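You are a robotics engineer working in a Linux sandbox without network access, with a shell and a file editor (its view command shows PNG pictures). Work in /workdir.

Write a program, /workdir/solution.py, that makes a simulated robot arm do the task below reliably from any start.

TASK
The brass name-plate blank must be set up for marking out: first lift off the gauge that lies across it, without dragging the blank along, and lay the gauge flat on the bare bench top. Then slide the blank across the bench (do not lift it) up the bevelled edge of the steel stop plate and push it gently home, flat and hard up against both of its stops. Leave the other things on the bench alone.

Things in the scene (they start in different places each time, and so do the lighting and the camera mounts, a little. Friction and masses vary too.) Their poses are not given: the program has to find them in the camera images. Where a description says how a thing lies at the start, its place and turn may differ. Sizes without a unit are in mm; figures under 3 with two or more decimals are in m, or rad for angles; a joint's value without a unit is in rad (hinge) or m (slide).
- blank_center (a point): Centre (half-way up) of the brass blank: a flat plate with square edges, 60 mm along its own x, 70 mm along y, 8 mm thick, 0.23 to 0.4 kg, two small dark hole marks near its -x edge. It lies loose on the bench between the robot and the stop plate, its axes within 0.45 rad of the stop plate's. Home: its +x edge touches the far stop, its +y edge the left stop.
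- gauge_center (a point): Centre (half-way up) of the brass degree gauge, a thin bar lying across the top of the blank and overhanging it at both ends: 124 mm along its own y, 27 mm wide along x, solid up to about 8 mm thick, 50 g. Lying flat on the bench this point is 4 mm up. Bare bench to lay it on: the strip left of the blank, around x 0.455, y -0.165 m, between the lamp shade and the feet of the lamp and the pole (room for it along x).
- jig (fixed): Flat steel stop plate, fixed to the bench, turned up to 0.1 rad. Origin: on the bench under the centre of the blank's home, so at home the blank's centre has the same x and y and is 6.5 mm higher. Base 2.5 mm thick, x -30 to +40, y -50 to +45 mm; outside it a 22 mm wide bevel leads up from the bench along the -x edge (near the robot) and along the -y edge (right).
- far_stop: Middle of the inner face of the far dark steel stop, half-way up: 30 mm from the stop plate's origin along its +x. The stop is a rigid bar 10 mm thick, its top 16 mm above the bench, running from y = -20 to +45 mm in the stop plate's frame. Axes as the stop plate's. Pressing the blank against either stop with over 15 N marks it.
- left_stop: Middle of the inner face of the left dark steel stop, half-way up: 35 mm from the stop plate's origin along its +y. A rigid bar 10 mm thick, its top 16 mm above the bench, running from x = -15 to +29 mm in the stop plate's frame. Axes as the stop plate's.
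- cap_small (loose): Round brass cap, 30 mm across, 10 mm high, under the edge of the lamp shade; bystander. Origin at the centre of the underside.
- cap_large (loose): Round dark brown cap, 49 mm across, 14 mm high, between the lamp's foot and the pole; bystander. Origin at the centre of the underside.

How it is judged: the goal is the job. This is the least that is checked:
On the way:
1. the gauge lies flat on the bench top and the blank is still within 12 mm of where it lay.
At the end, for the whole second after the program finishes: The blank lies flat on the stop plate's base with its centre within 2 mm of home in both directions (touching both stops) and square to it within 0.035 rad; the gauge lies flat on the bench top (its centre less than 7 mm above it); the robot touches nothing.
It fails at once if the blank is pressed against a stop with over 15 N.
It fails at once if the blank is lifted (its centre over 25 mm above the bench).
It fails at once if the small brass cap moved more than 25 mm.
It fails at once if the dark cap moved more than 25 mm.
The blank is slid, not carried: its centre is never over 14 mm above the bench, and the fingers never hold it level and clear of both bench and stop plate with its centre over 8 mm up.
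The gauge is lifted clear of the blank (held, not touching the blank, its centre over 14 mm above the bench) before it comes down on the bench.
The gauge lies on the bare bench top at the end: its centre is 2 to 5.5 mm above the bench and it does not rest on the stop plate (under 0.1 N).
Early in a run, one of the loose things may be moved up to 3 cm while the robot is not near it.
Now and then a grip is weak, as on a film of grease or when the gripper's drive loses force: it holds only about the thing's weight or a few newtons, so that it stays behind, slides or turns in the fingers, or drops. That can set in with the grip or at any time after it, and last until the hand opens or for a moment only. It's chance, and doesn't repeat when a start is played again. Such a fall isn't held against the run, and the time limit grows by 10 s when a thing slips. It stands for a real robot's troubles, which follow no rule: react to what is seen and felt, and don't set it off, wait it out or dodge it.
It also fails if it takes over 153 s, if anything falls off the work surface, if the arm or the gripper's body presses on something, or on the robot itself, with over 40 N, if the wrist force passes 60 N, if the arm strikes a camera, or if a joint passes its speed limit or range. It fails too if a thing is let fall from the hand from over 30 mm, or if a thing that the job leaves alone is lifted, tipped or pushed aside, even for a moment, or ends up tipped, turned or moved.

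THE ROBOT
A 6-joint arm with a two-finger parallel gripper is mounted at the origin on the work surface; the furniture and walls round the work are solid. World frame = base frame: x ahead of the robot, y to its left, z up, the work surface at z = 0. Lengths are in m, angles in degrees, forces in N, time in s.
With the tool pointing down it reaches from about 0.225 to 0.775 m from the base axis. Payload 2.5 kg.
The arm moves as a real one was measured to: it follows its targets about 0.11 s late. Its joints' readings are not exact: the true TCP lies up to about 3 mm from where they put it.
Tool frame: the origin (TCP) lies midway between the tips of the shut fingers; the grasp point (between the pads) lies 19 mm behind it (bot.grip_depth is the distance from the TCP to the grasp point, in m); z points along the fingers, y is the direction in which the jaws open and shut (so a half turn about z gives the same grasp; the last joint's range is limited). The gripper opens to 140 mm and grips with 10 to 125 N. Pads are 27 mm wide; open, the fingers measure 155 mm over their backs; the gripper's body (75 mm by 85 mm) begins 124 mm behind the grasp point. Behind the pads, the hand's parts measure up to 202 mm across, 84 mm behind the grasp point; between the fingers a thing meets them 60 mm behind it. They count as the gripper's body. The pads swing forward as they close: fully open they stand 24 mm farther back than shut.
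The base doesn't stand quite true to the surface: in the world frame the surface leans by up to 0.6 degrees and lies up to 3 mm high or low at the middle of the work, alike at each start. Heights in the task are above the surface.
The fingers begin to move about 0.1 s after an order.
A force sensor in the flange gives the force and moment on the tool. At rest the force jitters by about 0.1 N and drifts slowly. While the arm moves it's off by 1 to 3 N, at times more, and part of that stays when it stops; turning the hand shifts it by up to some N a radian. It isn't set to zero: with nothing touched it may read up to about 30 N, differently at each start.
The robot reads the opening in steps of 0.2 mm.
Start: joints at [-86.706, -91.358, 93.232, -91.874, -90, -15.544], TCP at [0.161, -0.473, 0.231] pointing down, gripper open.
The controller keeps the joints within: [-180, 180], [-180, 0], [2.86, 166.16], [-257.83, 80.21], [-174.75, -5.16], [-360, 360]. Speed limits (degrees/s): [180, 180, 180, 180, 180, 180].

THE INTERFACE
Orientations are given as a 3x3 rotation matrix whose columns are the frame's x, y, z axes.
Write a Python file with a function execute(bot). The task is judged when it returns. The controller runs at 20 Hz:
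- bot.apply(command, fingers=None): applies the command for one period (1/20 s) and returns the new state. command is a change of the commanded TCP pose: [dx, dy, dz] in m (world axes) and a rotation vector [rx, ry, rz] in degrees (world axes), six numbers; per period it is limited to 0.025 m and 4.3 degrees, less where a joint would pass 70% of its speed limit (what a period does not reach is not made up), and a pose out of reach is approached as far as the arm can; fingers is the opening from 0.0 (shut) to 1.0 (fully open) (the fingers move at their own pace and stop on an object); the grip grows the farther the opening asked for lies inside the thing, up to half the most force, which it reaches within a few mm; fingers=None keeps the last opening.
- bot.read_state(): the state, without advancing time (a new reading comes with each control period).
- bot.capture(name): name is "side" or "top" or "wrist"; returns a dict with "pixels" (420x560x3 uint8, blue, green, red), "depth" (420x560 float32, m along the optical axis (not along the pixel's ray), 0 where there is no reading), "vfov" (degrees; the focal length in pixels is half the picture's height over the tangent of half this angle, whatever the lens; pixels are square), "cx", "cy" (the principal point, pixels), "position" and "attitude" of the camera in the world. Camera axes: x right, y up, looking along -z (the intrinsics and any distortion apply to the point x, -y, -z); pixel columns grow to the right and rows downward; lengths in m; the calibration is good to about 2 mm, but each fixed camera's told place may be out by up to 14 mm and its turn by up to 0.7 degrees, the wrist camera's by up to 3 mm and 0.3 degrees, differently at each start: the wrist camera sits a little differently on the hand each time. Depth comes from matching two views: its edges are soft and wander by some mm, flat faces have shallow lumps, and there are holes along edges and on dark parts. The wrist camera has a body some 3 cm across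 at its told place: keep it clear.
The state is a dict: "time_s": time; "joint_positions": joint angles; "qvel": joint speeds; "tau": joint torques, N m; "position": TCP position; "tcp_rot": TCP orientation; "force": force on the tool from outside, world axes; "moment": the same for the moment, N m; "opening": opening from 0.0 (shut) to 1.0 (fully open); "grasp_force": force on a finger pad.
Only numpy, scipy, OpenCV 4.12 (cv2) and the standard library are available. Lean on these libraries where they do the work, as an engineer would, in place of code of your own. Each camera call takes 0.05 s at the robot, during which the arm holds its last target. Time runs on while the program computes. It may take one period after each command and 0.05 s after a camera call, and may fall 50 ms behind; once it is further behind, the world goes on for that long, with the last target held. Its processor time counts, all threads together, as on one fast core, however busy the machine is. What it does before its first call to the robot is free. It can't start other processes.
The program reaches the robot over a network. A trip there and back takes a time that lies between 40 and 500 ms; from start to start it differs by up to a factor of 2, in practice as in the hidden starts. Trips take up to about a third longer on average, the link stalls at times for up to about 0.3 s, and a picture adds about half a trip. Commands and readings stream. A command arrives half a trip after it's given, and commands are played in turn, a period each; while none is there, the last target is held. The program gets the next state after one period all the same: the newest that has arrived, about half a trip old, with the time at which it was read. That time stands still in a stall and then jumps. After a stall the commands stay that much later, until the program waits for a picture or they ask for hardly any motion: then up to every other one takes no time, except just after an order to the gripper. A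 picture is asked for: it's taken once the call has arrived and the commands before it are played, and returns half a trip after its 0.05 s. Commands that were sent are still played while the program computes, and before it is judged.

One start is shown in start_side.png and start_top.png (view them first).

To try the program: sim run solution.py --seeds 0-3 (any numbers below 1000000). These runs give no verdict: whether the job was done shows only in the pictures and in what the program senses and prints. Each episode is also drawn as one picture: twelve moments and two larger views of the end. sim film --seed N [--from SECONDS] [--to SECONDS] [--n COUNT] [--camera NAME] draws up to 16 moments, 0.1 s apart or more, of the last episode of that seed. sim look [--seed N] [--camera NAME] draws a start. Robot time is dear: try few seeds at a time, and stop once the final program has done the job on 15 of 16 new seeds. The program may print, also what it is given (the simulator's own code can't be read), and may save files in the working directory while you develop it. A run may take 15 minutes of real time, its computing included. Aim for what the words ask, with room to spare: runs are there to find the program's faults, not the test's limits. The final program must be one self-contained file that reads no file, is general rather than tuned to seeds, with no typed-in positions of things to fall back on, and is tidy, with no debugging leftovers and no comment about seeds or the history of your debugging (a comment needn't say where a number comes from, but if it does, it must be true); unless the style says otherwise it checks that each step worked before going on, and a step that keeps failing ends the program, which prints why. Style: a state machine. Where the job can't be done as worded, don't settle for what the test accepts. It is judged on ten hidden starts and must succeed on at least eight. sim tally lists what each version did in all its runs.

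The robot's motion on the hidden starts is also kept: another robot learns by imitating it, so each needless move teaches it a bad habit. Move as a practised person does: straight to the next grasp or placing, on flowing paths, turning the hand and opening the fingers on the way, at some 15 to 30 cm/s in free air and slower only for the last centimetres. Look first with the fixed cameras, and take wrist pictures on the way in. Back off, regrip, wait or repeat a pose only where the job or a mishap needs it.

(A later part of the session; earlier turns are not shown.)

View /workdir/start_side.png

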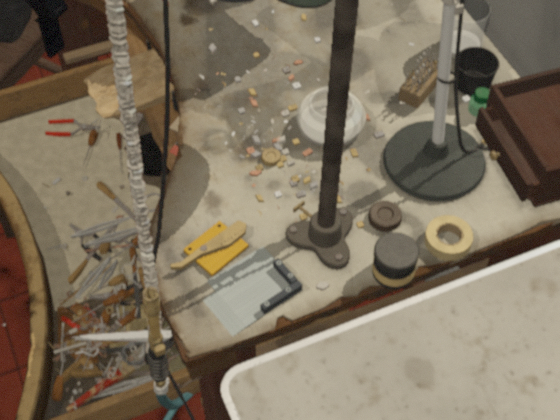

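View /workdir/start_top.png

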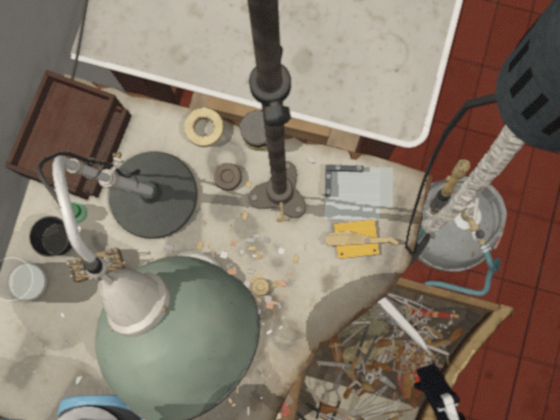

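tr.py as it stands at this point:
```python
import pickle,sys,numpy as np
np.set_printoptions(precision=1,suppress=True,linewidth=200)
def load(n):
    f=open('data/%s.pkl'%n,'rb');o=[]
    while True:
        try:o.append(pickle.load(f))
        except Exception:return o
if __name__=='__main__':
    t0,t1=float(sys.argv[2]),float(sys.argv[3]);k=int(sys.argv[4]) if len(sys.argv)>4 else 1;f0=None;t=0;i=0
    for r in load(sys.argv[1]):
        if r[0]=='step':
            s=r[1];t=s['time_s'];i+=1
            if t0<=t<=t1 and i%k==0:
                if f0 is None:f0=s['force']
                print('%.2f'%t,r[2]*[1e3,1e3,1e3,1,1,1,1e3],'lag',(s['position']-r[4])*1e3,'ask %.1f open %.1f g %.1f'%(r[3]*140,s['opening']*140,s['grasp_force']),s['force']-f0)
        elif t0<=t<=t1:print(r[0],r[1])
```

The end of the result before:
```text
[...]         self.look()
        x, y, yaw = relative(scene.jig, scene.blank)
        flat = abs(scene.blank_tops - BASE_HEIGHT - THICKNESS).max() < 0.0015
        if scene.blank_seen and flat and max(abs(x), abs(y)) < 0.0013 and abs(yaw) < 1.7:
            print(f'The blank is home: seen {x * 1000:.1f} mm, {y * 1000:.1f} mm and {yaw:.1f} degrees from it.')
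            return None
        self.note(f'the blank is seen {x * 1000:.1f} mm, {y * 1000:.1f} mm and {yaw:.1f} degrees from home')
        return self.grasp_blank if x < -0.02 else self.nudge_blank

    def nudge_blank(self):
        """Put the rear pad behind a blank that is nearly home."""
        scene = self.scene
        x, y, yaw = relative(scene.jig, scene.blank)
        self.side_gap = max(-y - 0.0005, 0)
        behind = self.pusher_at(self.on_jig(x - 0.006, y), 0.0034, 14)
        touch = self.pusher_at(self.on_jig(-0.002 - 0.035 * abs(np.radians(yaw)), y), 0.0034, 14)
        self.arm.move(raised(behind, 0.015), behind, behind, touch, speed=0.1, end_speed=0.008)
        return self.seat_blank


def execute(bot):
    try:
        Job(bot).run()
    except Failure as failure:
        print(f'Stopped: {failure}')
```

```bash
cd /workdir && ls -la pics | grep 2009; grep -n -A4 "seed 2009" *.txt | head -30; sim tally | tail -30; cat stats.py; cat wrap.txt
```

```bash
cd /workdir && python tr.py r259224 5 24 2
```

```text
-rw-r--r-- 1 agent agent 1014827 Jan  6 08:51 film_46_2009.png
-rw-r--r-- 1 agent agent 1014680 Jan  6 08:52 film_47_2009.png
versions 1-5: 8 runs
version 6, dev.py: 1 runs, on seeds 0; peak wrist force 8 N, highest fall 0 mm, largest shift of a thing to be left alone 0 mm
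version 7, dev.py: 1 runs, on seeds 0; peak wrist force 7 N, highest fall 1 mm, largest shift of a thing to be left alone 0 mm
version 8, dev.py: 2 runs, on seeds 2,5; peak wrist force 18 N, highest fall 0 mm, largest shift of a thing to be left alone 0 mm
version 9, dev.py: 4 runs, on seeds 5,20,28,37; peak wrist force 10 N, highest fall 1 mm, largest shift of a thing to be left alone 0 mm
version 10, devf.py: 1 runs, on seeds 4; peak wrist force 4 N, highest fall 4 mm, largest shift of a thing to be left alone 0 mm
version 11, devf.py: 1 runs, on seeds 9; peak wrist force 17 N, highest fall 10 mm, largest shift of a thing to be left alone 0 mm
version 12, devf.py: 1 runs, on seeds 4; peak wrist force 19 N, highest fall 6 mm, largest shift of a thing to be left alone 0 mm
version 13, devf.py: 1 runs, on seeds 18; peak wrist force 11 N, highest fall 0 mm, largest shift of a thing to be left alone 0 mm
version 14, dev.py: 8 runs, on seeds 100-107; peak wrist force 17 N, highest fall 0 mm, largest shift of a thing to be left alone 0 mm
version 15, devf.py: 1 runs, on seeds 26; peak wrist force 15 N, highest fall 0 mm, largest shift of a thing to be left alone 0 mm
version 16, solution.py as it stands: 17 runs, on seeds 7,2000-2015; peak wrist force 40 N, highest fall 1 mm, largest shift of a thing to be left alone 0 mm
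version 17, dev.py: 1 runs, on seeds 2009; peak wrist force 9 N, highest fall 0 mm, largest shift of a thing to be left alone 0 mm
from rp import *
import re
KO=KeepOut();ims=[]
txt=open(sys.argv[1]).read()
for seed,name in zip(re.findall(r'seed (\d+): ',txt),re.findall(r'log (r\d+)',txt)):
    R=load(name);st=None;pk={};H=[];f0=None;g={}
    for r in R:
        if r[0]=='state':st=r[1];f0=None
        if r[0]=='step':
            s=r[1];f0=s['force'] if f0 is None else f0;pk[st]=max(pk.get(st,0),np.linalg.norm(s['force']-f0));H.append(r[2])
            if st in('seat_blank','withdraw'):g['seat']=max(g.get('seat',0),2*s['grasp_force'])
            if st=='push_blank' and s['opening']>0.063/.14:g['push']=max(g.get('push',0),2*s['grasp_force'])
            if st=='lay_gauge':g['gg']=max(g.get('gg',0),s['grasp_force'])
    B=[];
    for c,v,sc,h in replay(name):B.append((sc.blank.copy(),relative(sc.jig,sc.blank),sc.blank_tops.copy()))
    ims.append(draw(c,v,sc,2,(75,70))[:,:300])
    print(seed,'clr %.0f'%(KO.clearance(np.array(H)).min()*1e3),{k[:9]:round(float(x)) for k,x in pk.items() if x>6},{k:round(x,1) for k,x in g.items()},'drag %.1f'%(np.linalg.norm(B[3][0][:2]-B[1][0][:2])*1e3),'lane',B[-2][1]*[1e3,1e3,1],B[-2][2]*1e3)
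while len(ims)%4:ims.append(ims[0]*0)
cv2.imwrite('a.png',cv2.resize(np.vstack([np.hstack(ims[i:i+4]) for i in range(0,len(ims),4)]),None,fx=1.5,fy=1.5))


import pickle as _pk, time as _t, os as _os
_execute = execute
class _Spy:
    def __init__(s, bot):
        s.b = bot; s.f = None; s.buf = []; s.job = None
    def put(s, *r):
        s.buf.append(r)
        if s.f:
            for r in s.buf: _pk.dump(r, s.f)
            s.buf = []; s.f.flush()
    def read_state(s): return s.b.read_state()
    def apply(s, c, f=None):
        st = s.b.apply(c, f); s.put('step', st, s.job.arm.hand.copy(), f, s.job.arm.position.copy()); return st
    def capture(s, n):
        c = s.b.capture(n)
        if s.f is None:
            name = 'r%d' % int(abs(c['position'][0]) * 1e6); print('log', name); s.f = open('/workdir/data/%s.pkl' % name, 'wb')
        a = s.job.arm; s.put('cap', n, c, a.position, a.rot, a.hand); return c
def execute(bot):
    np.set_printoptions(precision=1, suppress=True, linewidth=200)
    spy = _Spy(bot); job = Job(spy); spy.job = job
    def wrap(n):
        fn = getattr(job, n)
        def g():
            print('%5.1f %s' % (job.arm.state['time_s'], n), job.arm.hand * [1e3,1e3,1e3,1,1,1,1e3]); spy.put('state', n); return fn()
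        g.__name__ = n; setattr(job, n, g)
    for n in 'survey reach_gauge grasp_gauge carry_gauge lay_gauge find_gauge grasp_blank find_blank slide_blank push_blank seat_blank withdraw nudge_blank'.split():
        if hasattr(job, n): wrap(n)
    look = job.look
    def lk(holding=False):
        spy.put('holding', holding); t = _t.process_time(); look(holding); sc = job.scene; g = sc.gauge; m = [1e3,1e3,1]
        print('      jig', sc.jig*m, 'blank', sc.blank_seen, relative(sc.jig, sc.blank)*m, sc.blank_tops*1e3, 'gauge', g and not holding and (g.pose*m, np.array([g.width, g.top])*1e3), 'cpu %.2f' % (_t.process_time()-t))
    job.look = lk
    try: job.run()
    except Failure as e: print('Stopped:', e)
```

```text
5.86 [ 428.9 -335.5   59.4  -22.7   10.    -0.    45.6] lag [-0.   0.   0.4] ask 45.1 open 45.8 g 0.0 [0. 0. 0.]
5.92 [ 429.4 -335.7   53.7  -22.8   10.    -0.    44. ] lag [-0.5  0.2  5.9] ask 42.5 open 45.8 g 0.0 [-0.1  0.1 -0.3]
5.92 [ 430.4 -336.    40.7  -22.9   10.    -0.    40.9] lag [-1.5  0.6 18.7] ask 39.6 open 45.8 g 0.0 [-0.1  0.1 -0.3]
6.14 [ 431.1 -336.3   27.9  -23.    10.    -0.    38.7] lag [-2.2  0.9 31.4] ask 38.2 open 45.8 g 0.0 [-0.2  0.4 -0.2]
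6.25 [ 431.4 -336.4   20.   -23.1   10.    -0.    38. ] lag [-2.4  1.  39.2] ask 37.9 open 45.8 g 0.0 [-0.2  0.1 -0.1]
6.34 [ 431.4 -336.4   16.2  -23.1   10.    -0.    37.8] lag [-2.5  1.  43. ] ask 37.8 open 45.8 g 0.0 [-0.2 -0.2 -0.1]
6.46 [ 431.4 -336.4   15.2  -23.1   10.    -0.    37.8] lag [-2.2  0.8 42.2] ask 37.8 open 45.2 g 0.0 [-0.4  0.2 -0.2]
6.56 [ 431.5 -336.2   14.4  -23.1   10.    -0.    21.8] lag [-1.5  0.4 34.8] ask 18.8 open 42.8 g 0.0 [-0.6  0.8  0. ]
6.66 [ 431.5 -336.2   14.4  -23.1   10.    -0.    21.8] lag [-0.8  0.2 22.6] ask 18.8 open 39.8 g 0.0 [-0.4  0.5 -1.2]
6.76 [ 431.5 -336.2   14.4  -23.1   10.    -0.    21.8] lag [-0.3  0.2 11.5] ask 18.8 open 38.3 g 0.0 [ 0.1  0.3 -1.1]
6.85 [ 431.5 -336.2   14.4  -23.1   10.    -0.    21.8] lag [-0.2  0.2  4.9] ask 18.8 open 37.8 g 0.0 [-0.8 -0.3 -0.7]
6.96 [ 431.5 -336.2   14.4  -23.1   10.    -0.    21.8] lag [-0.1  0.1  1.1] ask 18.8 open 37.8 g 0.0 [-0.3  0.1 -1.2]
7.06 [ 431.5 -336.2   14.4  -23.1   10.    -0.    21.8] lag [-0.   0.1  0.2] ask 18.8 open 37.8 g 0.0 [-0.   0.8 -0.2]
7.13 [ 431.5 -336.2   14.4  -23.1   10.    -0.    21.8] lag [-0.  0.  0.] ask 18.8 open 27.9 g 0.0 [-0.   0.6 -0.2]
state carry_gauge
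7.25 [ 431.5 -336.2   14.4  -23.1   10.    -0.    21.8] lag [ 0.1 -0.1  0.2] ask 18.8 open 20.3 g 35.4 [-0.5  1.4  3.6]
7.36 [ 431.5 -336.2   15.   -23.1   10.    -0.    21.8] lag [ 0.1 -0.1 -0.4] ask 18.8 open 20.3 g 35.4 [-0.7  1.1  3.7]
7.46 [ 431.5 -336.2   18.6  -23.1   10.    -0.    21.8] lag [ 0.1 -0.1 -4. ] ask 18.8 open 20.3 g 35.4 [-0.5  1.3  3.6]
7.56 [ 430.7 -336.    26.5  -22.8   10.    -0.    21.8] lag [  0.9  -0.4 -11.9] ask 18.8 open 20.3 g 35.4 [-0.3  1.5  3.5]
7.66 [ 424.4 -333.9   34.7  -20.3   10.3   -0.    21.8] lag [  7.2  -2.5 -20.2] ask 18.8 open 20.3 g 35.4 [-0.6  1.4  3.8]
7.76 [ 409.7 -329.    38.1  -14.5   10.9   -0.    21.8] lag [ 21.8  -7.3 -23.6] ask 18.8 open 20.3 g 35.0 [0.3 0.9 0.1]
7.85 [ 391.2 -322.8   37.9   -7.1   11.7   -0.    21.8] lag [ 40.2 -13.3 -22.6] ask 18.8 open 20.3 g 35.1 [-0.4  0.2 -1.6]
7.96 [ 372.4 -316.6   36.8    0.3   12.5   -0.    21.8] lag [ 58.7 -19.5 -16.8] ask 18.8 open 20.3 g 35.1 [-0.3  0.3 -0.7]
8.03 [ 354.1 -310.5   35.4    7.6   13.2   -0.    21.8] lag [ 75.8 -25.2  -9.9] ask 18.8 open 20.3 g 35.1 [ 0.8  0.7 -1.1]
8.12 [ 340.6 -306.    34.3   13.    13.8   -0.    21.8] lag [ 84.3 -28.1  -2.5] ask 18.8 open 20.3 g 35.1 [ 0.7  0.1 -0.4]
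8.22 [ 335.8 -304.4   33.9   14.9   14.    -0.    21.8] lag [ 76.4 -25.6   2.3] ask 18.8 open 20.3 g 35.1 [ 1.  -0.1  0.2]
holding True
8.36 [ 335.5 -304.2   33.9   15.    14.     0.    21.8] lag [ 51.8 -17.4   3. ] ask 18.8 open 20.3 g 35.1 [-0.4 -0.1 -0.8]
cap wrist
state lay_gauge
9.24 [ 335.5 -304.2   33.7   15.    14.     0.    21.8] lag [-0.   0.   0.1] ask 18.8 open 20.3 g 35.1 [ 0.4 -2.3 -1.4]
9.35 [ 335.5 -304.2   31.6   15.    14.     0.    21.8] lag [-0.   0.   2.3] ask 18.8 open 20.3 g 35.1 [ 0.5 -2.2 -1.3]
9.45 [ 335.5 -304.2   25.8   15.    14.     0.    21.8] lag [-0.   0.   8.1] ask 18.8 open 20.3 g 35.1 [ 0.6 -2.5 -1. ]
9.56 [ 335.5 -304.2   18.2   15.    14.     0.    21.8] lag [-0.   0.  15.7] ask 18.8 open 20.3 g 35.1 [ 0.8 -2.3 -1.3]
9.63 [ 335.5 -304.2   11.7   15.    14.     0.    21.8] lag [-0.   0.  22.2] ask 18.8 open 20.3 g 35.1 [ 0.6 -1.9 -1.1]
9.76 [ 335.5 -304.2    7.3   15.    14.     0.    21.8] lag [ 0.  -0.  25.6] ask 18.8 open 20.3 g 35.1 [ 0.6 -2.5 -0.7]
9.84 [ 335.5 -304.2    5.4   15.    14.     0.    21.8] lag [ 0.1 -0.1 25.1] ask 18.8 open 20.3 g 35.1 [ 1.2 -2.4 -0.6]
9.93 [ 335.5 -304.2    5.    15.    14.     0.    21.8] lag [ 0.1 -0.1 20.1] ask 18.8 open 20.3 g 35.1 [ 0.6 -2.7 -0.6]
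10.03 [ 335.5 -304.4    5.5   15.    14.    -0.    33.8] lag [-0. -0. 13.] ask 33.8 open 20.3 g 35.1 [ 1.1 -2.5 -1.8]
10.13 [ 335.5 -304.4    5.5   15.    14.    -0.    33.8] lag [-0.   0.   6.9] ask 33.8 open 20.3 g 35.1 [-0.3 -2.7 -1.4]
10.26 [ 335.5 -304.4    5.7   15.    14.     0.    33.8] lag [-0.   0.   1.9] ask 33.8 open 20.3 g 34.1 [ 0.3 -2.1 -0.2]
10.36 [ 335.5 -304.4    8.5   15.    14.     0.    33.8] lag [-0.   0.  -2.5] ask 33.8 open 20.1 g 33.7 [ 0.3 -2.   1.4]
10.44 [ 335.7 -304.4   17.9   15.    14.     0.    33.9] lag [ -0.1   0.  -12.2] ask 34.6 open 20.1 g 33.6 [ 0.1 -1.9  1.8]
10.55 [ 339.1 -305.7   33.8   14.1   13.4    0.    36.4] lag [ -3.6   1.3 -27.9] ask 39.9 open 33.2 g 0.0 [ 0.4 -3.  -0.7]
10.63 [ 351.3 -310.4   50.    11.1   11.3    0.    45.2] lag [-15.7   5.9 -43.1] ask 51.8 open 33.9 g 0.0 [ 0.3 -2.6 -0.3]
10.76 [ 370.2 -317.6   62.6    6.5    8.1    0.    58.9] lag [-34.7  13.1 -52.4] ask 65.4 open 33.9 g 0.0 [-0.3 -2.6 -1.1]
10.84 [ 386.2 -323.7   70.8    2.6    5.3    0.    70.5] lag [-50.8  19.3 -54.5] ask 73.8 open 33.9 g 0.0 [-0.  -1.8 -1.9]
10.95 [ 393.  -326.3   74.1    0.9    4.1    0.    75.4] lag [-56.6  21.5 -45.3] ask 75.9 open 34.5 g 0.0 [ 0.1 -1.3 -2.2]
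holding False
11.06 [ 393.8 -326.6   74.5    0.7    4.     0.    76. ] lag [-50.6  18.9 -29.4] ask 76.0 open 39.5 g 0.0 [-0.9 -2.1 -0.1]
cap wrist
state grasp_blank
11.99 [ 393.8 -326.6   74.5    0.7    4.     0.    76. ] lag [-0. -0.  0.] ask 76.0 open 76.0 g 0.0 [-0.3 -2.2 -0.3]
12.04 [ 395.8 -327.4   73.1    0.3    4.1    0.    75.8] lag [-2.   0.7  1.3] ask 75.3 open 76.0 g 0.0 [-0.3 -2.2 -0.6]
12.15 [ 405.1 -330.9   65.6   -1.8    4.4    0.    74.6] lag [-11.3   4.2   8.6] ask 73.7 open 76.0 g 0.0 [-0.4 -2.1 -0.5]
12.28 [ 418.  -335.7   50.5   -4.8    4.8    0.    72.9] lag [-24.2   9.   23.3] ask 72.4 open 76.0 g 0.0 [-0.4 -2.3 -0.3]
12.39 [ 424.6 -338.1   34.    -6.2    5.     0.    72.1] lag [-30.7  11.5  39.6] ask 72.0 open 76.0 g 0.0 [-0.3 -2.1 -0.3]
12.47 [ 425.5 -338.5   21.4   -6.4    5.     0.    72. ] lag [-31.2  11.6  51.8] ask 72.0 open 76.0 g 0.0 [-1.  -1.4 -0.7]
12.54 [ 425.5 -338.5   13.8   -6.4    5.     0.    72. ] lag [-29.1  10.8  58.1] ask 72.0 open 75.7 g 0.0 [-1.5 -1.3 -0.4]
12.68 [ 425.5 -338.5   10.2   -6.4    5.     0.    72. ] lag [-16.9   6.1  51.4] ask 72.0 open 73.9 g 0.0 [-0.6 -1.4  0.4]
12.74 [ 425.5 -338.5    9.3   -6.4    5.     0.    72. ] lag [-9.5  3.3 42.8] ask 72.0 open 73.0 g 0.0 [-0.1 -1.3 -0.1]
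12.88 [ 425.5 -338.3    7.5   -6.4    5.     0.    60. ] lag [-1.6  0.6 22.6] ask 58.3 open 72.0 g 0.0 [-0.2 -2.1 -0. ]
12.94 [ 425.5 -338.3    7.5   -6.4    5.     0.    60. ] lag [-0.6  0.2 14.9] ask 58.3 open 72.0 g 0.0 [-0.6 -1.  -0.1]
13.07 [ 425.5 -338.3    7.5   -6.4    5.     0.    60. ] lag [-0.1  0.1  4.6] ask 58.3 open 72.0 g 0.0 [-1.2 -1.1 -1.2]
13.18 [ 425.5 -338.3    7.5   -6.4    5.     0.    60. ] lag [-0.1  0.1  1. ] ask 58.3 open 72.0 g 0.0 [ 0.2 -1.4 -0.5]
13.29 [ 425.5 -338.3    7.5   -6.4    5.     0.    60. ] lag [-0.   0.1  0.1] ask 58.3 open 72.0 g 0.0 [ 0.2 -1.6 -0.5]
13.39 [ 425.5 -338.3    7.5   -6.4    5.     0.    60. ] lag [-0.  0.  0.] ask 58.3 open 59.6 g 5.3 [ 2.  -0.6  6.2]
state slide_blank
13.47 [ 425.5 -338.3    7.5   -6.4    5.     0.    60. ] lag [ 0.1 -0.1  0.2] ask 58.3 open 58.9 g 16.2 [-0.3 -0.9  2.7]
13.57 [ 425.7 -338.9    7.5   -6.4    4.9    0.    60. ] lag [-0.1  0.5  0.2] ask 58.3 open 58.9 g 16.2 [-0.2 -0.8  2.8]
13.67 [ 426.5 -342.3    7.7   -6.2    4.4    0.    60. ] lag [-0.9  3.9  0.2] ask 58.3 open 58.9 g 16.2 [-0.1 -0.8  2.7]
13.79 [ 428.2 -349.3    7.8   -5.6    3.4    0.    60. ] lag [-2.6 11.   0.3] ask 58.3 open 58.9 g 16.2 [-0.1 -1.   2.8]
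13.88 [ 430.3 -357.8    8.    -5.     2.     0.    60. ] lag [-4.6 19.5  0.4] ask 58.3 open 58.9 g 16.2 [-0.2 -0.8  2.5]
13.97 [ 432.4 -366.4    8.2   -4.4    0.5    0.    60. ] lag [-6.8 28.2  0.6] ask 58.3 open 58.9 g 16.3 [-0.5 -0.6  3.3]
14.06 [ 434.5 -375.1    8.3   -3.8   -1.2    0.    60. ] lag [-8.7 36.4  0.3] ask 58.3 open 58.9 g 16.3 [ 0.3 -0.1  3.3]
14.19 [ 436.6 -383.7    8.4   -3.1   -3.1    0.    60. ] lag [-9.7 40.4 -0.2] ask 58.3 open 58.9 g 16.4 [-1.5  1.3  5.2]
14.29 [ 438.7 -392.3    8.4   -2.5   -5.1    0.    60. ] lag [-10.   42.1  -0.7] ask 58.3 open 58.9 g 16.5 [-0.8  1.9  5.7]
14.38 [ 440.8 -400.8    8.4   -1.9   -7.2    0.    60. ] lag [-10.4  43.8  -1.2] ask 58.3 open 58.9 g 16.7 [-0.5  2.1  7.9]
14.45 [ 442.7 -408.5    8.4   -1.3   -9.3    0.    60. ] lag [-10.6  45.   -1.7] ask 58.3 open 58.9 g 16.9 [-0.3  1.2  9.2]
14.59 [ 443.9 -413.3    8.3   -1.   -10.6    0.    60. ] lag [-8.9 37.6 -1.9] ask 58.3 open 58.9 g 16.6 [-0.6  0.3  3.5]
14.69 [ 444.2 -414.7    8.3   -0.9  -11.     0.    60. ] lag [-7.2 30.4 -1.6] ask 58.3 open 58.9 g 16.6 [-0.8 -0.1  3.5]
holding False
14.77 [ 444.3 -414.8    8.3   -0.9  -11.     0.    60. ] lag [-5.7 23.9 -1.2] ask 58.3 open 58.9 g 16.6 [-1.1 -1.2  2.7]
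cap wrist
state push_blank
15.65 [ 444.3 -414.6    9.1   -0.9  -11.    -0.    66. ] lag [ 0.2 -0.   0.2] ask 66.0 open 58.9 g 16.7 [-0.4 -0.8  4. ]
15.75 [ 444.3 -414.6    9.1   -0.9  -11.    -0.    66. ] lag [ 0.2 -0.   0.2] ask 66.0 open 58.9 g 16.7 [-0.2 -1.2  4.2]
15.82 [ 444.3 -414.6    9.1   -0.9  -11.     0.    66. ] lag [ 0.1 -0.   0.2] ask 66.1 open 58.9 g 16.7 [-0.3 -0.9  4.1]
15.95 [ 445.  -414.5    9.1   -0.9  -11.     0.    66.3] lag [-0.6 -0.2  0.3] ask 66.6 open 58.9 g 16.7 [-0.3 -1.   4. ]
16.02 [ 447.4 -414.1    8.9   -0.9  -11.     0.2   67. ] lag [-2.9 -0.6  0.5] ask 67.4 open 58.9 g 16.7 [-0.1 -1.   3.9]
16.14 [ 451.4 -413.7    8.7   -0.9  -11.     0.5   67.9] lag [-7.1 -0.9  0.3] ask 68.3 open 65.9 g 0.0 [-0.4 -2.1  0.6]
16.24 [ 456.2 -413.4    8.6   -0.8  -11.     1.1   68.6] lag [-12.   -1.1   0.2] ask 68.9 open 66.1 g 0.0 [-0.4 -2.6  0.2]
16.32 [ 461.1 -413.4    8.5   -0.8  -11.     1.7   69.1] lag [-16.8  -1.1  -0.1] ask 69.3 open 66.1 g 0.0 [-0.4 -2.5  0.3]
16.45 [ 466.  -413.3    8.4   -0.8  -11.     2.5   69.4] lag [-20.2  -0.9  -0.6] ask 69.6 open 66.6 g 0.0 [-0.6 -3.  -0.1]
16.55 [ 470.9 -413.3    8.3   -0.8  -10.9    3.3   69.7] lag [-22.2  -0.6  -1.3] ask 69.8 open 67.4 g 0.1 [-1.4 -2.5  0.3]
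16.61 [ 475.8 -413.3    8.2   -0.8  -10.7    4.4   69.9] lag [-24.9  -0.4  -1.9] ask 69.9 open 67.9 g 0.3 [-1.5 -2.6  0.5]
16.73 [ 480.7 -413.2    8.1   -0.8  -10.6    5.6   70. ] lag [-24.6  -0.3  -2.4] ask 70.0 open 68.7 g 0.2 [-0.5 -3.   0.9]
16.85 [ 485.5 -413.1    8.    -0.8  -10.3    6.9   70. ] lag [-23.8  -0.3  -2.9] ask 70.0 open 69.2 g 0.5 [-1.9 -2.2  0.1]
16.94 [ 490.3 -412.9    8.    -0.8  -10.1    8.2   70. ] lag [-24.2  -0.6  -3.4] ask 70.0 open 69.6 g 0.5 [-0.6 -2.4 -0. ]
17.05 [ 495.1 -412.5    8.    -0.8   -9.9    9.6   70. ] lag [-23.7  -0.9  -3.8] ask 70.0 open 69.7 g 0.5 [-1.5 -2.5  0. ]
17.12 [ 499.8 -412.     8.    -0.8   -9.6   10.9   70. ] lag [-24.8  -1.4  -4.4] ask 70.0 open 69.9 g 0.6 [-2.3 -2.3  0.6]
17.23 [ 504.6 -411.3    8.2   -0.8   -9.4   12.    70. ] lag [-24.3  -2.   -4.5] ask 70.0 open 70.1 g 0.4 [-1.1 -2.   0. ]
17.35 [ 509.4 -410.6    8.3   -0.8   -9.2   12.9   70. ] lag [-23.5  -2.6  -4.3] ask 70.0 open 70.1 g 0.4 [-0.4 -3.  -0.2]
17.42 [ 514.3 -409.8    8.6   -0.8   -9.1   13.4   70. ] lag [-25.1  -3.3  -4.3] ask 70.0 open 70.1 g 0.3 [ 0.1 -2.3 -0.7]
17.55 [ 519.1 -408.9    8.8   -0.8   -9.1   13.7   70. ] lag [-23.5  -3.5  -3.6] ask 70.0 open 70.1 g 0.3 [-0.6 -2.8 -1.7]
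17.63 [ 523.5 -408.2    9.    -0.8   -9.    13.9   70. ] lag [-23.9  -3.8  -3.1] ask 70.0 open 70.1 g 0.4 [-0.6 -2.6 -1.5]
17.74 [ 526.7 -407.6    9.2   -0.8   -9.    14.    70. ] lag [-22.2  -3.7  -2.4] ask 70.0 open 70.1 g 0.4 [-1.4 -2.3 -0.3]
17.83 [ 528.8 -407.3    9.3   -0.8   -9.    14.    70. ] lag [-19.8  -3.4  -1.8] ask 70.0 open 70.1 g 0.5 [-0.1 -3.1 -0. ]
17.95 [ 530.  -407.1    9.3   -0.8   -9.    14.    70. ] lag [-15.3  -2.7  -1.2] ask 70.0 open 70.1 g 0.2 [-1.2 -2.6 -1.3]
18.05 [ 530.7 -406.9    9.4   -0.8   -9.    14.    70. ] lag [-11.3  -2.   -0.8] ask 70.0 open 70.1 g 0.4 [-0.7 -3.7 -1.1]
18.14 [ 531.  -406.9    9.4   -0.8   -9.    14.    70. ] lag [-7.7 -1.4 -0.5] ask 70.0 open 70.1 g 0.3 [ 0.6 -3.6 -1.7]
state seat_blank
18.25 [ 531.  -406.9    9.4   -0.8   -9.    14.    70. ] lag [-4.4 -0.8 -0.3] ask 70.0 open 70.1 g 0.3 [ 0.1 -4.1 -0.4]
18.35 [ 531.  -406.9    9.4   -0.8   -9.    14.    70. ] lag [-2.4 -0.5 -0.2] ask 70.0 open 70.1 g 0.3 [ 0.2 -3.  -0.5]
18.45 [ 531.  -406.9    9.4   -0.8   -9.    14.    70. ] lag [-1.1 -0.3 -0.1] ask 70.0 open 70.1 g 0.3 [ 0.3 -3.5 -0.9]
18.53 [ 531.2 -406.8    9.4   -0.8   -9.    14.    70. ] lag [-0.7 -0.2 -0. ] ask 70.0 open 70.1 g 0.3 [ 0.7 -3.7 -0.8]
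18.65 [ 531.5 -406.7    9.4   -0.8   -9.    14.    70. ] lag [-0.6 -0.2 -0. ] ask 70.0 open 70.1 g 0.3 [ 0.4 -3.9 -1.3]
18.73 [ 531.7 -406.7    9.4   -0.8   -9.    14.    70. ] lag [-0.8 -0.3 -0. ] ask 70.0 open 70.1 g 0.3 [ 0.2 -3.9 -1.1]
18.83 [ 532.  -406.6    9.4   -0.8   -9.    14.    70. ] lag [-1.1 -0.4 -0. ] ask 70.0 open 70.1 g 0.3 [ 0.3 -3.5 -1.4]
18.93 [ 532.2 -406.5    9.4   -0.8   -9.    14.    70. ] lag [-1.3 -0.4 -0. ] ask 70.0 open 70.1 g 0.4 [ 0.4 -3.6 -1. ]
19.00 [ 532.3 -406.5    9.4   -0.8   -9.    14.    70. ] lag [-1.2 -0.4 -0. ] ask 70.0 open 70.1 g 0.3 [ 0.8 -3.7 -1.1]
19.14 [ 532.4 -406.5    9.4   -0.8   -9.    14.    70. ] lag [-0.9 -0.3 -0. ] ask 70.0 open 70.1 g 0.3 [ 0.5 -3.6 -1.3]
19.24 [ 532.7 -406.4    9.4   -0.8   -9.    14.    70. ] lag [-1.  -0.4 -0. ] ask 70.0 open 70.1 g 0.5 [-0.5 -4.  -1.5]
19.34 [ 533.  -406.3    9.4   -0.8   -9.    14.    70. ] lag [-1.  -0.4  0. ] ask 70.0 open 70.1 g 0.6 [-0.  -4.3 -1. ]
19.45 [ 533.2 -406.2    9.4   -0.8   -9.    14.    70. ] lag [-1.2 -0.5 -0. ] ask 70.0 open 70.1 g 0.6 [-0.5 -4.  -1.4]
19.55 [ 533.3 -406.2    9.4   -0.8   -9.    14.    70. ] lag [-1.2 -0.5  0. ] ask 70.0 open 70.1 g 0.7 [-0.5 -4.4 -1.5]
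19.63 [ 533.4 -406.2    9.4   -0.8   -9.    14.    70. ] lag [-1.2 -0.5  0. ] ask 70.0 open 70.1 g 0.7 [-0.7 -4.7 -1.2]
19.73 [ 533.5 -406.2    9.4   -0.8   -9.    14.    70. ] lag [-1.1 -0.5 -0. ] ask 70.0 open 70.1 g 0.8 [-0.9 -4.3 -1.3]
19.84 [ 533.8 -406.1    9.4   -0.8   -9.    14.    70. ] lag [-1.  -0.6  0. ] ask 70.0 open 70.1 g 1.0 [-1.5 -5.4 -1.1]
19.95 [ 534.  -406.     9.4   -0.8   -9.    14.    70. ] lag [-1.1 -0.7  0. ] ask 70.0 open 70.1 g 1.3 [-2.1 -5.2 -1. ]
20.00 [ 534.1 -406.     9.4   -0.8   -9.    14.    70. ] lag [-1.2 -0.7  0. ] ask 70.0 open 70.1 g 1.4 [-2.3 -5.7 -1. ]
20.15 [ 534.2 -406.     9.4   -0.8   -9.    14.    70. ] lag [-1.2 -0.7  0. ] ask 70.0 open 70.1 g 1.6 [-2.4 -5.7 -1.2]
20.25 [ 534.2 -406.     9.4   -0.8   -9.    14.    70. ] lag [-1.1 -0.7 -0. ] ask 70.0 open 70.1 g 1.9 [-2.9 -6.8 -0.8]
20.34 [ 534.2 -405.8    9.4   -0.8   -9.    14.    70. ] lag [-1.  -0.9  0. ] ask 70.0 open 70.1 g 2.2 [-3.5 -6.5 -1. ]
20.44 [ 534.2 -405.5    9.4   -0.8   -9.    14.    70. ] lag [-0.9 -1.3 -0. ] ask 70.0 open 70.1 g 2.6 [-4.4 -7.  -0.2]
20.54 [ 534.2 -405.     9.4   -0.8   -9.    14.    70. ] lag [-0.9 -1.7 -0. ] ask 70.0 open 70.1 g 2.8 [-4.5 -6.9 -0.2]
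20.64 [ 534.2 -404.8    9.4   -0.8   -9.    14.    70. ] lag [-0.8 -1.9 -0. ] ask 70.0 open 70.1 g 2.9 [-4.7 -7.1 -0. ]
state withdraw
20.72 [ 534.2 -404.8    9.4   -0.8   -9.    14.    70. ] lag [-0.8 -2.  -0. ] ask 70.0 open 70.1 g 2.9 [-4.7 -6.6 -0.1]
20.82 [ 534.  -404.8    9.4   -0.8   -9.    14.    70. ] lag [-0.6 -1.9  0. ] ask 70.0 open 70.1 g 2.6 [-4.5 -8.4 -0.7]
20.92 [ 532.5 -404.7    9.5   -0.8   -9.    14.    70. ] lag [ 0.8 -1.6 -0.1] ask 70.0 open 70.1 g 2.7 [-4.2 -7.9 -1.2]
21.04 [ 529.6 -404.7   10.7   -0.8   -9.    14.    70. ] lag [ 3.8 -1.2 -1.3] ask 70.0 open 70.1 g 2.6 [-4.2 -8.3 -0.9]
21.15 [ 527.1 -404.7   15.    -0.8   -9.    14.    70. ] lag [ 6.3 -1.1 -5.6] ask 70.0 open 70.1 g 2.6 [-4.  -8.4 -0.9]
21.23 [ 526.2 -404.7   24.3   -0.8   -9.    14.    70. ] lag [  7.   -1.1 -14.9] ask 70.0 open 70.1 g 2.3 [-3.3 -7.1 -0.9]
21.35 [ 526.2 -404.7   36.    -0.8   -9.    14.    70. ] lag [  6.6  -0.5 -26.6] ask 70.0 open 70.1 g 0.1 [ 1.1 -2.9 -0.5]
21.43 [ 526.2 -404.7   43.1   -0.8   -9.    14.    70. ] lag [  5.2  -0.1 -33.2] ask 70.0 open 70.1 g 0.0 [ 1.2 -3.5 -1.4]
holding False
21.55 [ 526.2 -404.7   44.4   -0.8   -9.    14.    70. ] lag [  2.1   0.1 -31.7] ask 70.0 open 70.1 g 0.0 [ 0.8 -3.  -1.5]
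cap wrist
```

View /workdir/pics/film_46_2009.png

```bash
cd /workdir && grep -rn -A4 "seed 2009" /tmp/bash_jobs.*/*/stdout | head -30; python - <<'E'
import cv2,numpy as np
a=cv2.imread('pics/film_46_2009.png');b=cv2.imread('pics/film_47_2009.png')
print(a.shape,b.shape)
d=cv2.absdiff(a,b);cv2.imwrite('a.png',np.clip(d.astype(int)*4,0,255).astype(np.uint8))
E
```

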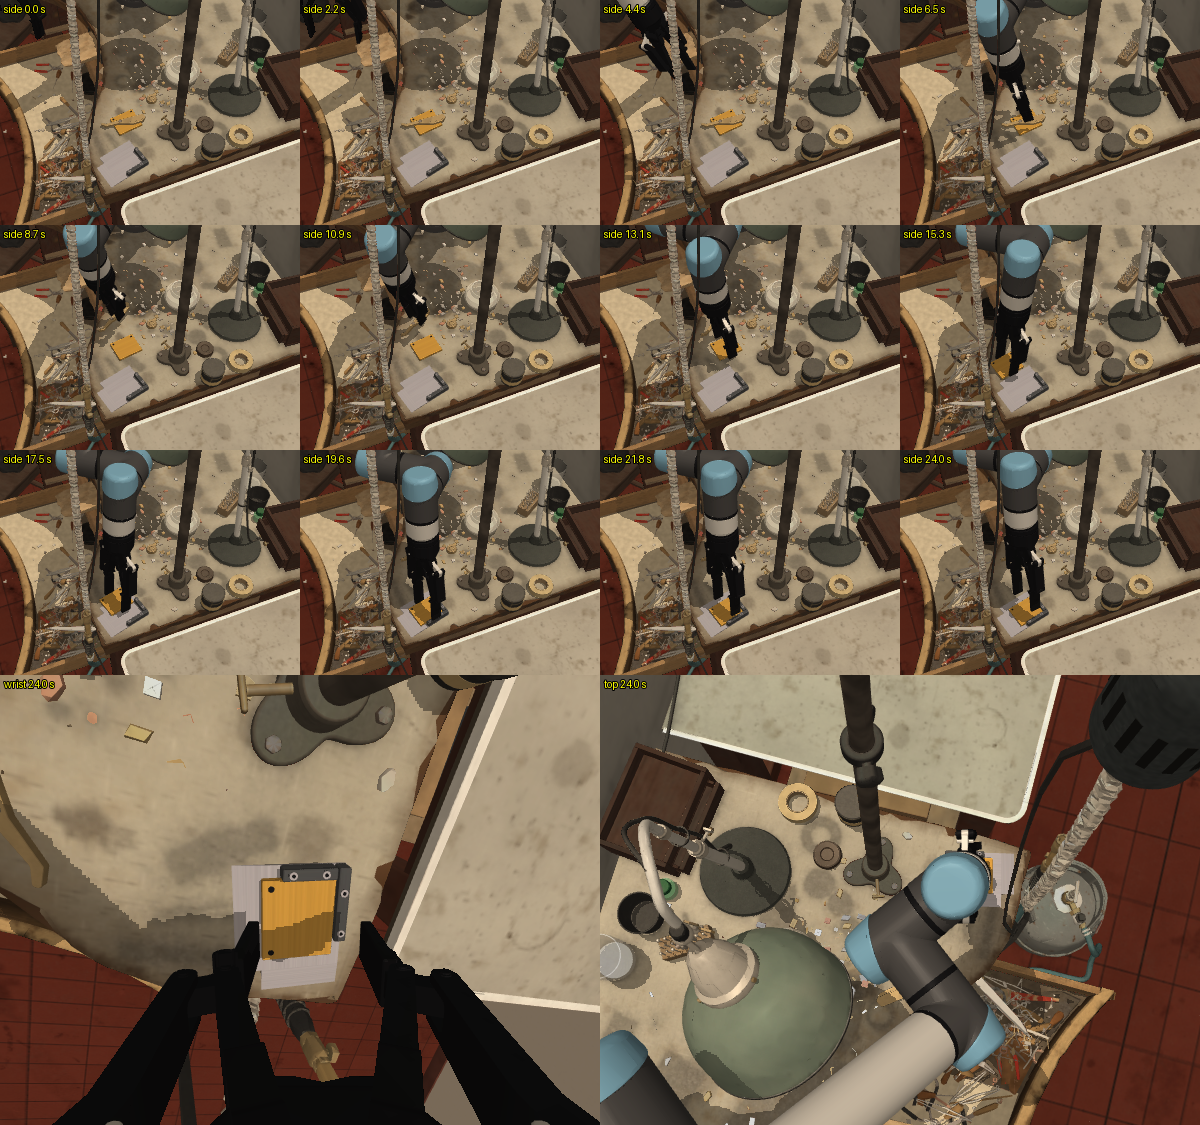

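```text
(1125, 1200, 3) (1125, 1200, 3)
```

```bash
cd /workdir && cat fault.txt; cat > sag.txt <<'E'

_choose = Job.choose_grasp
def _sag(self):
    _choose(self); self.grasp = raised(self.grasp, 0.003)   # gauge hangs 3 mm lower than the program believes
Job.choose_grasp = _sag
E
cat solution.py wrap.txt sag.txt > devf.py; sim run devf.py --seeds 2009 | tee o.txt | head -20; python tr.py $(grep -o 'r[0-9]\{5,\}' o.txt | head -1) 9 11.2 1
```

```text

_apply0 = _Spy.apply; _put0 = _Spy.put
def _put(s, *r):
    if r[0] == 'state':
        s.name = r[1]; s.k = 0; s.n = getattr(s, 'n', {}); s.n[r[1]] = s.n.get(r[1], 0) + 1
    _put0(s, *r)
def _apply(s, c, f=None):
    s.k += 1; first = s.n[s.name] == 1; a = s.job.arm
    if s.name == 'carry_gauge' and first:
        if np.linalg.norm(a.hand[:2] - s.job.grasp[:2]) > DROP_AT and not hasattr(s, 'k0'): s.k0 = s.k
        if hasattr(s, 'k0') and s.k < s.k0 + 4: f += 0.05
    if s.name == 'slide_blank' and first and s.k > SLIP_AT: f = 0.066 / 0.14
    return _apply0(s, c, f)
_Spy.apply = _apply; _Spy.put = _put
_raised = raised; _carry = Job.carry_gauge; _hover = Job.hover_over_spot; _pusher = Job.pusher_at; _seat = Job.seat_blank
def carry(self):
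    global raised
    if not hasattr(self, 'c1'):
        self.c1 = 1; raised = lambda h, d: _raised(h, min(d, 0.014) if d != 0.015 else 0.008)
        self.hover_over_spot = lambda: _raised(self.spot, 0.022)
    r = _carry(self); raised = _raised; self.hover_over_spot = lambda: _hover(self); return r
Job.carry_gauge = carry
def pusher(self, pose, *a, **k):
    if not hasattr(self, 's1'):
        p = to_local(self.scene.jig, pose[:2]); pose = self.on_jig(p[0], min(p[1], -0.0055))
    return _pusher(self, pose, *a, **k)
def seat(self):
    self.s1 = 1; return _seat(self)
Job.pusher_at = pusher; Job.seat_blank = seat
seed 2009: ran (23.97 s, 0.66 s of it while the program computed)
  peaks (forces smoothed over 0.04 s; joint_speed as a share of its limit): {'wrist_N': 53.31, 'joint_speed': 0.45}
  printed:
      0.0 survey [ 161.5 -473.2  255.  -161.2   -0.     0.   139.9]
    log r259224
          jig [ 527.9 -409.9   -0.7] blank True [-105.6   70.3   -6.6] [8.1 8.9 9.2 8.4] gauge (array([ 429. , -335.3,  -22.7]), array([21.7, 15.9])) cpu 0.09
      3.6 reach_gauge [ 305.4 -380.   120.   -60.    25.     0.    50. ]
          jig [ 528.2 -409.9   -0.4] blank True [-103.6   70.1   -5.9] [8.2 8.7 8.9 8.4] gauge (array([ 431.2, -336.1,  -22.8]), array([21.1, 15.9])) cpu 0.08
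      5.7 grasp_gauge [ 428.9 -335.5   62.8  -22.7   10.    -0.    45.7]
      7.2 carry_gauge [ 431.2 -336.1   17.3  -22.8   10.    -0.    21.1]
          jig [ 528.2 -409.9   -0.4] blank False [-103.6   70.1   -5.9] [8.2 8.7 8.9 8.4] gauge False cpu 0.10
      9.1 lay_gauge [ 335.2 -304.1   33.9   15.    14.     0.    21.1]
          jig [ 528.6 -409.8   -0.4] blank True [-103.6   70.9   -5.9] [8.2 8.2 8.2 8.2] gauge (array([ 332.8, -290.7,   18.2]), array([23.4,  8. ])) cpu 0.08
     11.8 grasp_blank [ 393.7 -326.8   74.5    1.1    4.     0.    76. ]
     13.5 slide_blank [ 425.5 -338.1    7.4   -6.2    6.     0.    60. ]
          jig [ 528.7 -409.8   -0.3] blank True [-83.8  -5.1   0.3] [11.5 11.5  8.2  8.2] gauge (array([ 530.4, -277.5,  -83.6]), array([24.3, 12. ])) cpu 0.07
     15.5 push_blank [ 444.6 -415.7    8.3   -0.4  -11.     0.    60. ]
     18.2 seat_blank [ 531.1 -407.1    9.4   -0.3   -9.    14.    70. ]
     20.8 withdraw [ 534.4 -404.9    9.4   -0.3   -9.    14.    70. ]
          jig [ 528.8 -410.    -0.3] blank True [-0.2  0.3 -0.2] [10.5 10.4 10.7 10.8] gauge None cpu 0.07
9.22 [ 335.2 -304.1   33.9   15.    14.     0.    21.1] lag [-0.  0. -0.] ask 18.1 open 18.9 g 21.9 [0. 0. 0.]
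9.26 [ 335.2 -304.1   33.8   15.    14.     0.    21.1] lag [-0.   0.   0.1] ask 18.1 open 18.9 g 21.9 [ 0.1  0.3 -0.3]
9.32 [ 335.2 -304.1   33.1   15.    14.     0.    21.1] lag [-0.   0.   0.8] ask 18.1 open 18.9 g 21.9 [ 0.3  0.7 -0.1]
9.37 [ 335.2 -304.1   31.6   15.    14.     0.    21.1] lag [-0.   0.   2.3] ask 18.1 open 18.9 g 21.9 [ 0.2  0.3 -0.1]
9.42 [ 335.2 -304.1   29.1   15.    14.     0.    21.1] lag [-0.   0.   4.8] ask 18.1 open 18.9 g 21.9 [ 0.3  0.2 -0. ]
9.47 [ 335.2 -304.1   25.8   15.    14.     0.    21.1] lag [-0.   0.   8.1] ask 18.1 open 18.9 g 21.9 [ 0.2  0.5 -0.1]
9.53 [ 335.2 -304.1   22.    15.    14.     0.    21.1] lag [-0.   0.  11.9] ask 18.1 open 18.9 g 21.9 [ 0.2  0.3 -0.1]
9.57 [ 335.2 -304.1   18.2   15.    14.     0.    21.1] lag [-0.   0.  15.7] ask 18.1 open 18.9 g 21.9 [ 0.3  0.4 -0.1]
9.62 [ 335.2 -304.1   14.7   15.    14.     0.    21.1] lag [-0.   0.  19.2] ask 18.1 open 18.9 g 21.9 [ 0.5  0.4 -0.2]
9.65 [ 335.2 -304.1   11.7   15.    14.     0.    21.1] lag [-0.   0.  22.2] ask 18.1 open 18.9 g 21.9 [-0.3  0.4 -0.1]
9.72 [ 335.2 -304.1    9.2   15.    14.     0.    21.1] lag [ 0.  -0.  24.4] ask 18.1 open 18.9 g 21.9 [ 0.1  0.5 -0.2]
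9.78 [ 335.2 -304.1    7.3   15.    14.     0.    21.1] lag [ 0.  -0.  25.7] ask 18.1 open 18.9 g 21.9 [ 0.4 -0.1  0.9]
9.82 [ 335.2 -304.1    6.1   15.    14.     0.    21.1] lag [ 0.1 -0.1 25.7] ask 18.1 open 18.9 g 21.9 [0.5 0.5 0.7]
9.86 [ 335.2 -304.1    5.4   15.    14.     0.    21.1] lag [ 0.1 -0.1 25.1] ask 18.1 open 18.9 g 21.9 [ 0.4 -0.5  0.8]
9.90 [ 335.2 -304.1    5.1   15.    14.     0.    21.1] lag [ 0.  -0.1 23.2] ask 18.1 open 18.9 g 21.9 [ 0.1 -1.   0.3]
9.95 [ 335.2 -304.1    5.    15.    14.     0.    21.1] lag [ 0.1 -0.1 20.2] ask 18.1 open 18.9 g 21.9 [-0.1 -0.5  0.6]
9.99 [ 335.2 -304.2    5.5   15.    14.    -0.    33.1] lag [ 0.  -0.  17.2] ask 33.1 open 18.9 g 21.9 [ 0.3 -0.   0.7]
10.05 [ 335.2 -304.2    5.5   15.    14.    -0.    33.1] lag [ 0.   0.  13.1] ask 33.1 open 18.9 g 21.9 [ 0.7  0.2 -0.7]
10.10 [ 335.2 -304.2    5.5   15.    14.    -0.    33.1] lag [-0.   0.   9.8] ask 33.1 open 18.9 g 21.9 [-0.5 -0.1  0.3]
10.15 [ 335.2 -304.2    5.5   15.    14.    -0.    33.1] lag [-0.   0.   6.9] ask 33.1 open 18.9 g 21.9 [-0.5  0.1 -0.2]
10.21 [ 335.2 -304.2    5.5   15.    14.    -0.    33.1] lag [-0.   0.1  4.2] ask 33.1 open 18.9 g 21.4 [-0.3  0.3  0.6]
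10.28 [ 335.2 -304.2    5.6   15.    14.     0.    33.1] lag [ 0.1 -0.1  2.4] ask 33.1 open 18.9 g 28.4 [-4.1  6.8 37.5]
10.32 [ 335.2 -304.2    6.4   15.    14.     0.    33.1] lag [ 0.2 -0.2  1.3] ask 33.1 open 18.9 g 31.4 [-5.9  8.7 44.6]
10.38 [ 335.2 -304.2    8.4   15.    14.     0.    33.1] lag [ 0.2 -0.3 -0.9] ask 33.1 open 18.9 g 33.0 [-7.5 10.5 52.2]
10.42 [ 335.2 -304.2   12.2   15.    14.     0.    33.1] lag [ 0.3 -0.3 -4.6] ask 33.2 open 18.9 g 33.3 [-8.1 11.1 53.6]
10.46 [ 335.4 -304.2   17.9   15.    14.     0.    33.2] lag [  0.2  -0.3 -10.3] ask 33.9 open 18.9 g 33.1 [-6.5  9.5 52.2]
10.53 [ 336.3 -304.6   25.3   14.8   13.8    0.    33.9] lag [ -0.6  -0.2 -18.2] ask 35.7 open 24.9 g 0.0 [-0.4 -0.7 -0.5]
10.56 [ 338.8 -305.6   33.7   14.2   13.4    0.    35.7] lag [ -3.4   1.  -27.2] ask 39.3 open 31.9 g 0.0 [ 0.1  0.5 -0.2]
10.61 [ 343.7 -307.4   42.2   13.    12.6    0.    39.3] lag [ -8.4   3.1 -35.7] ask 44.6 open 33.0 g 0.0 [ 0.2 -0.3  0.5]
10.65 [ 350.9 -310.2   49.9   11.3   11.3    0.    44.6] lag [-15.6   5.9 -42.9] ask 51.2 open 33.0 g 0.0 [ 0.3 -0.3  0.2]
10.72 [ 359.9 -313.7   56.7    9.2    9.8    0.    51.2] lag [-24.7   9.4 -48.5] ask 58.3 open 33.0 g 0.0 [ 0.3 -0.3  0.4]
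10.78 [ 369.6 -317.5   62.4    6.9    8.1    0.    58.3] lag [-34.4  13.1 -52.2] ask 64.9 open 33.0 g 0.0 [-0.   0.2  0.6]
10.82 [ 378.6 -320.9   67.1    4.7    6.6    0.    64.9] lag [-43.4  16.6 -54.3] ask 70.1 open 33.0 g 0.0 [-0.8  0.1 -0.4]
10.86 [ 385.7 -323.7   70.6    3.     5.4    0.    70.1] lag [-50.5  19.4 -54.4] ask 73.6 open 33.0 g 0.0 [-0.3  0.6 -0.5]
10.92 [ 390.4 -325.5   72.9    1.9    4.6    0.    73.6] lag [-55.   21.2 -50.7] ask 75.3 open 33.2 g 0.0 [-0.6  1.6 -0.9]
10.97 [ 392.7 -326.4   74.     1.4    4.2    0.    75.3] lag [-56.6  21.7 -45.3] ask 75.9 open 33.7 g 0.0 [-1.2  0.2 -1.3]
11.02 [ 393.5 -326.7   74.4    1.2    4.     0.    75.9] lag [-55.3  21.1 -38.2] ask 76.0 open 35.4 g 0.0 [-2.   1.   0.4]
holding False
11.07 [ 393.7 -326.8   74.5    1.1    4.     0.    76. ] lag [-50.7  19.1 -29.4] ask 76.0 open 38.8 g 0.0 [-1.1 -0.2  0.7]
11.12 [ 393.7 -326.8   74.5    1.1    4.     0.    76. ] lag [-45.7  17.  -23.5] ask 76.0 open 42.8 g 0.0 [-0.9  0.   1.2]
cap wrist
state grasp_blank
```

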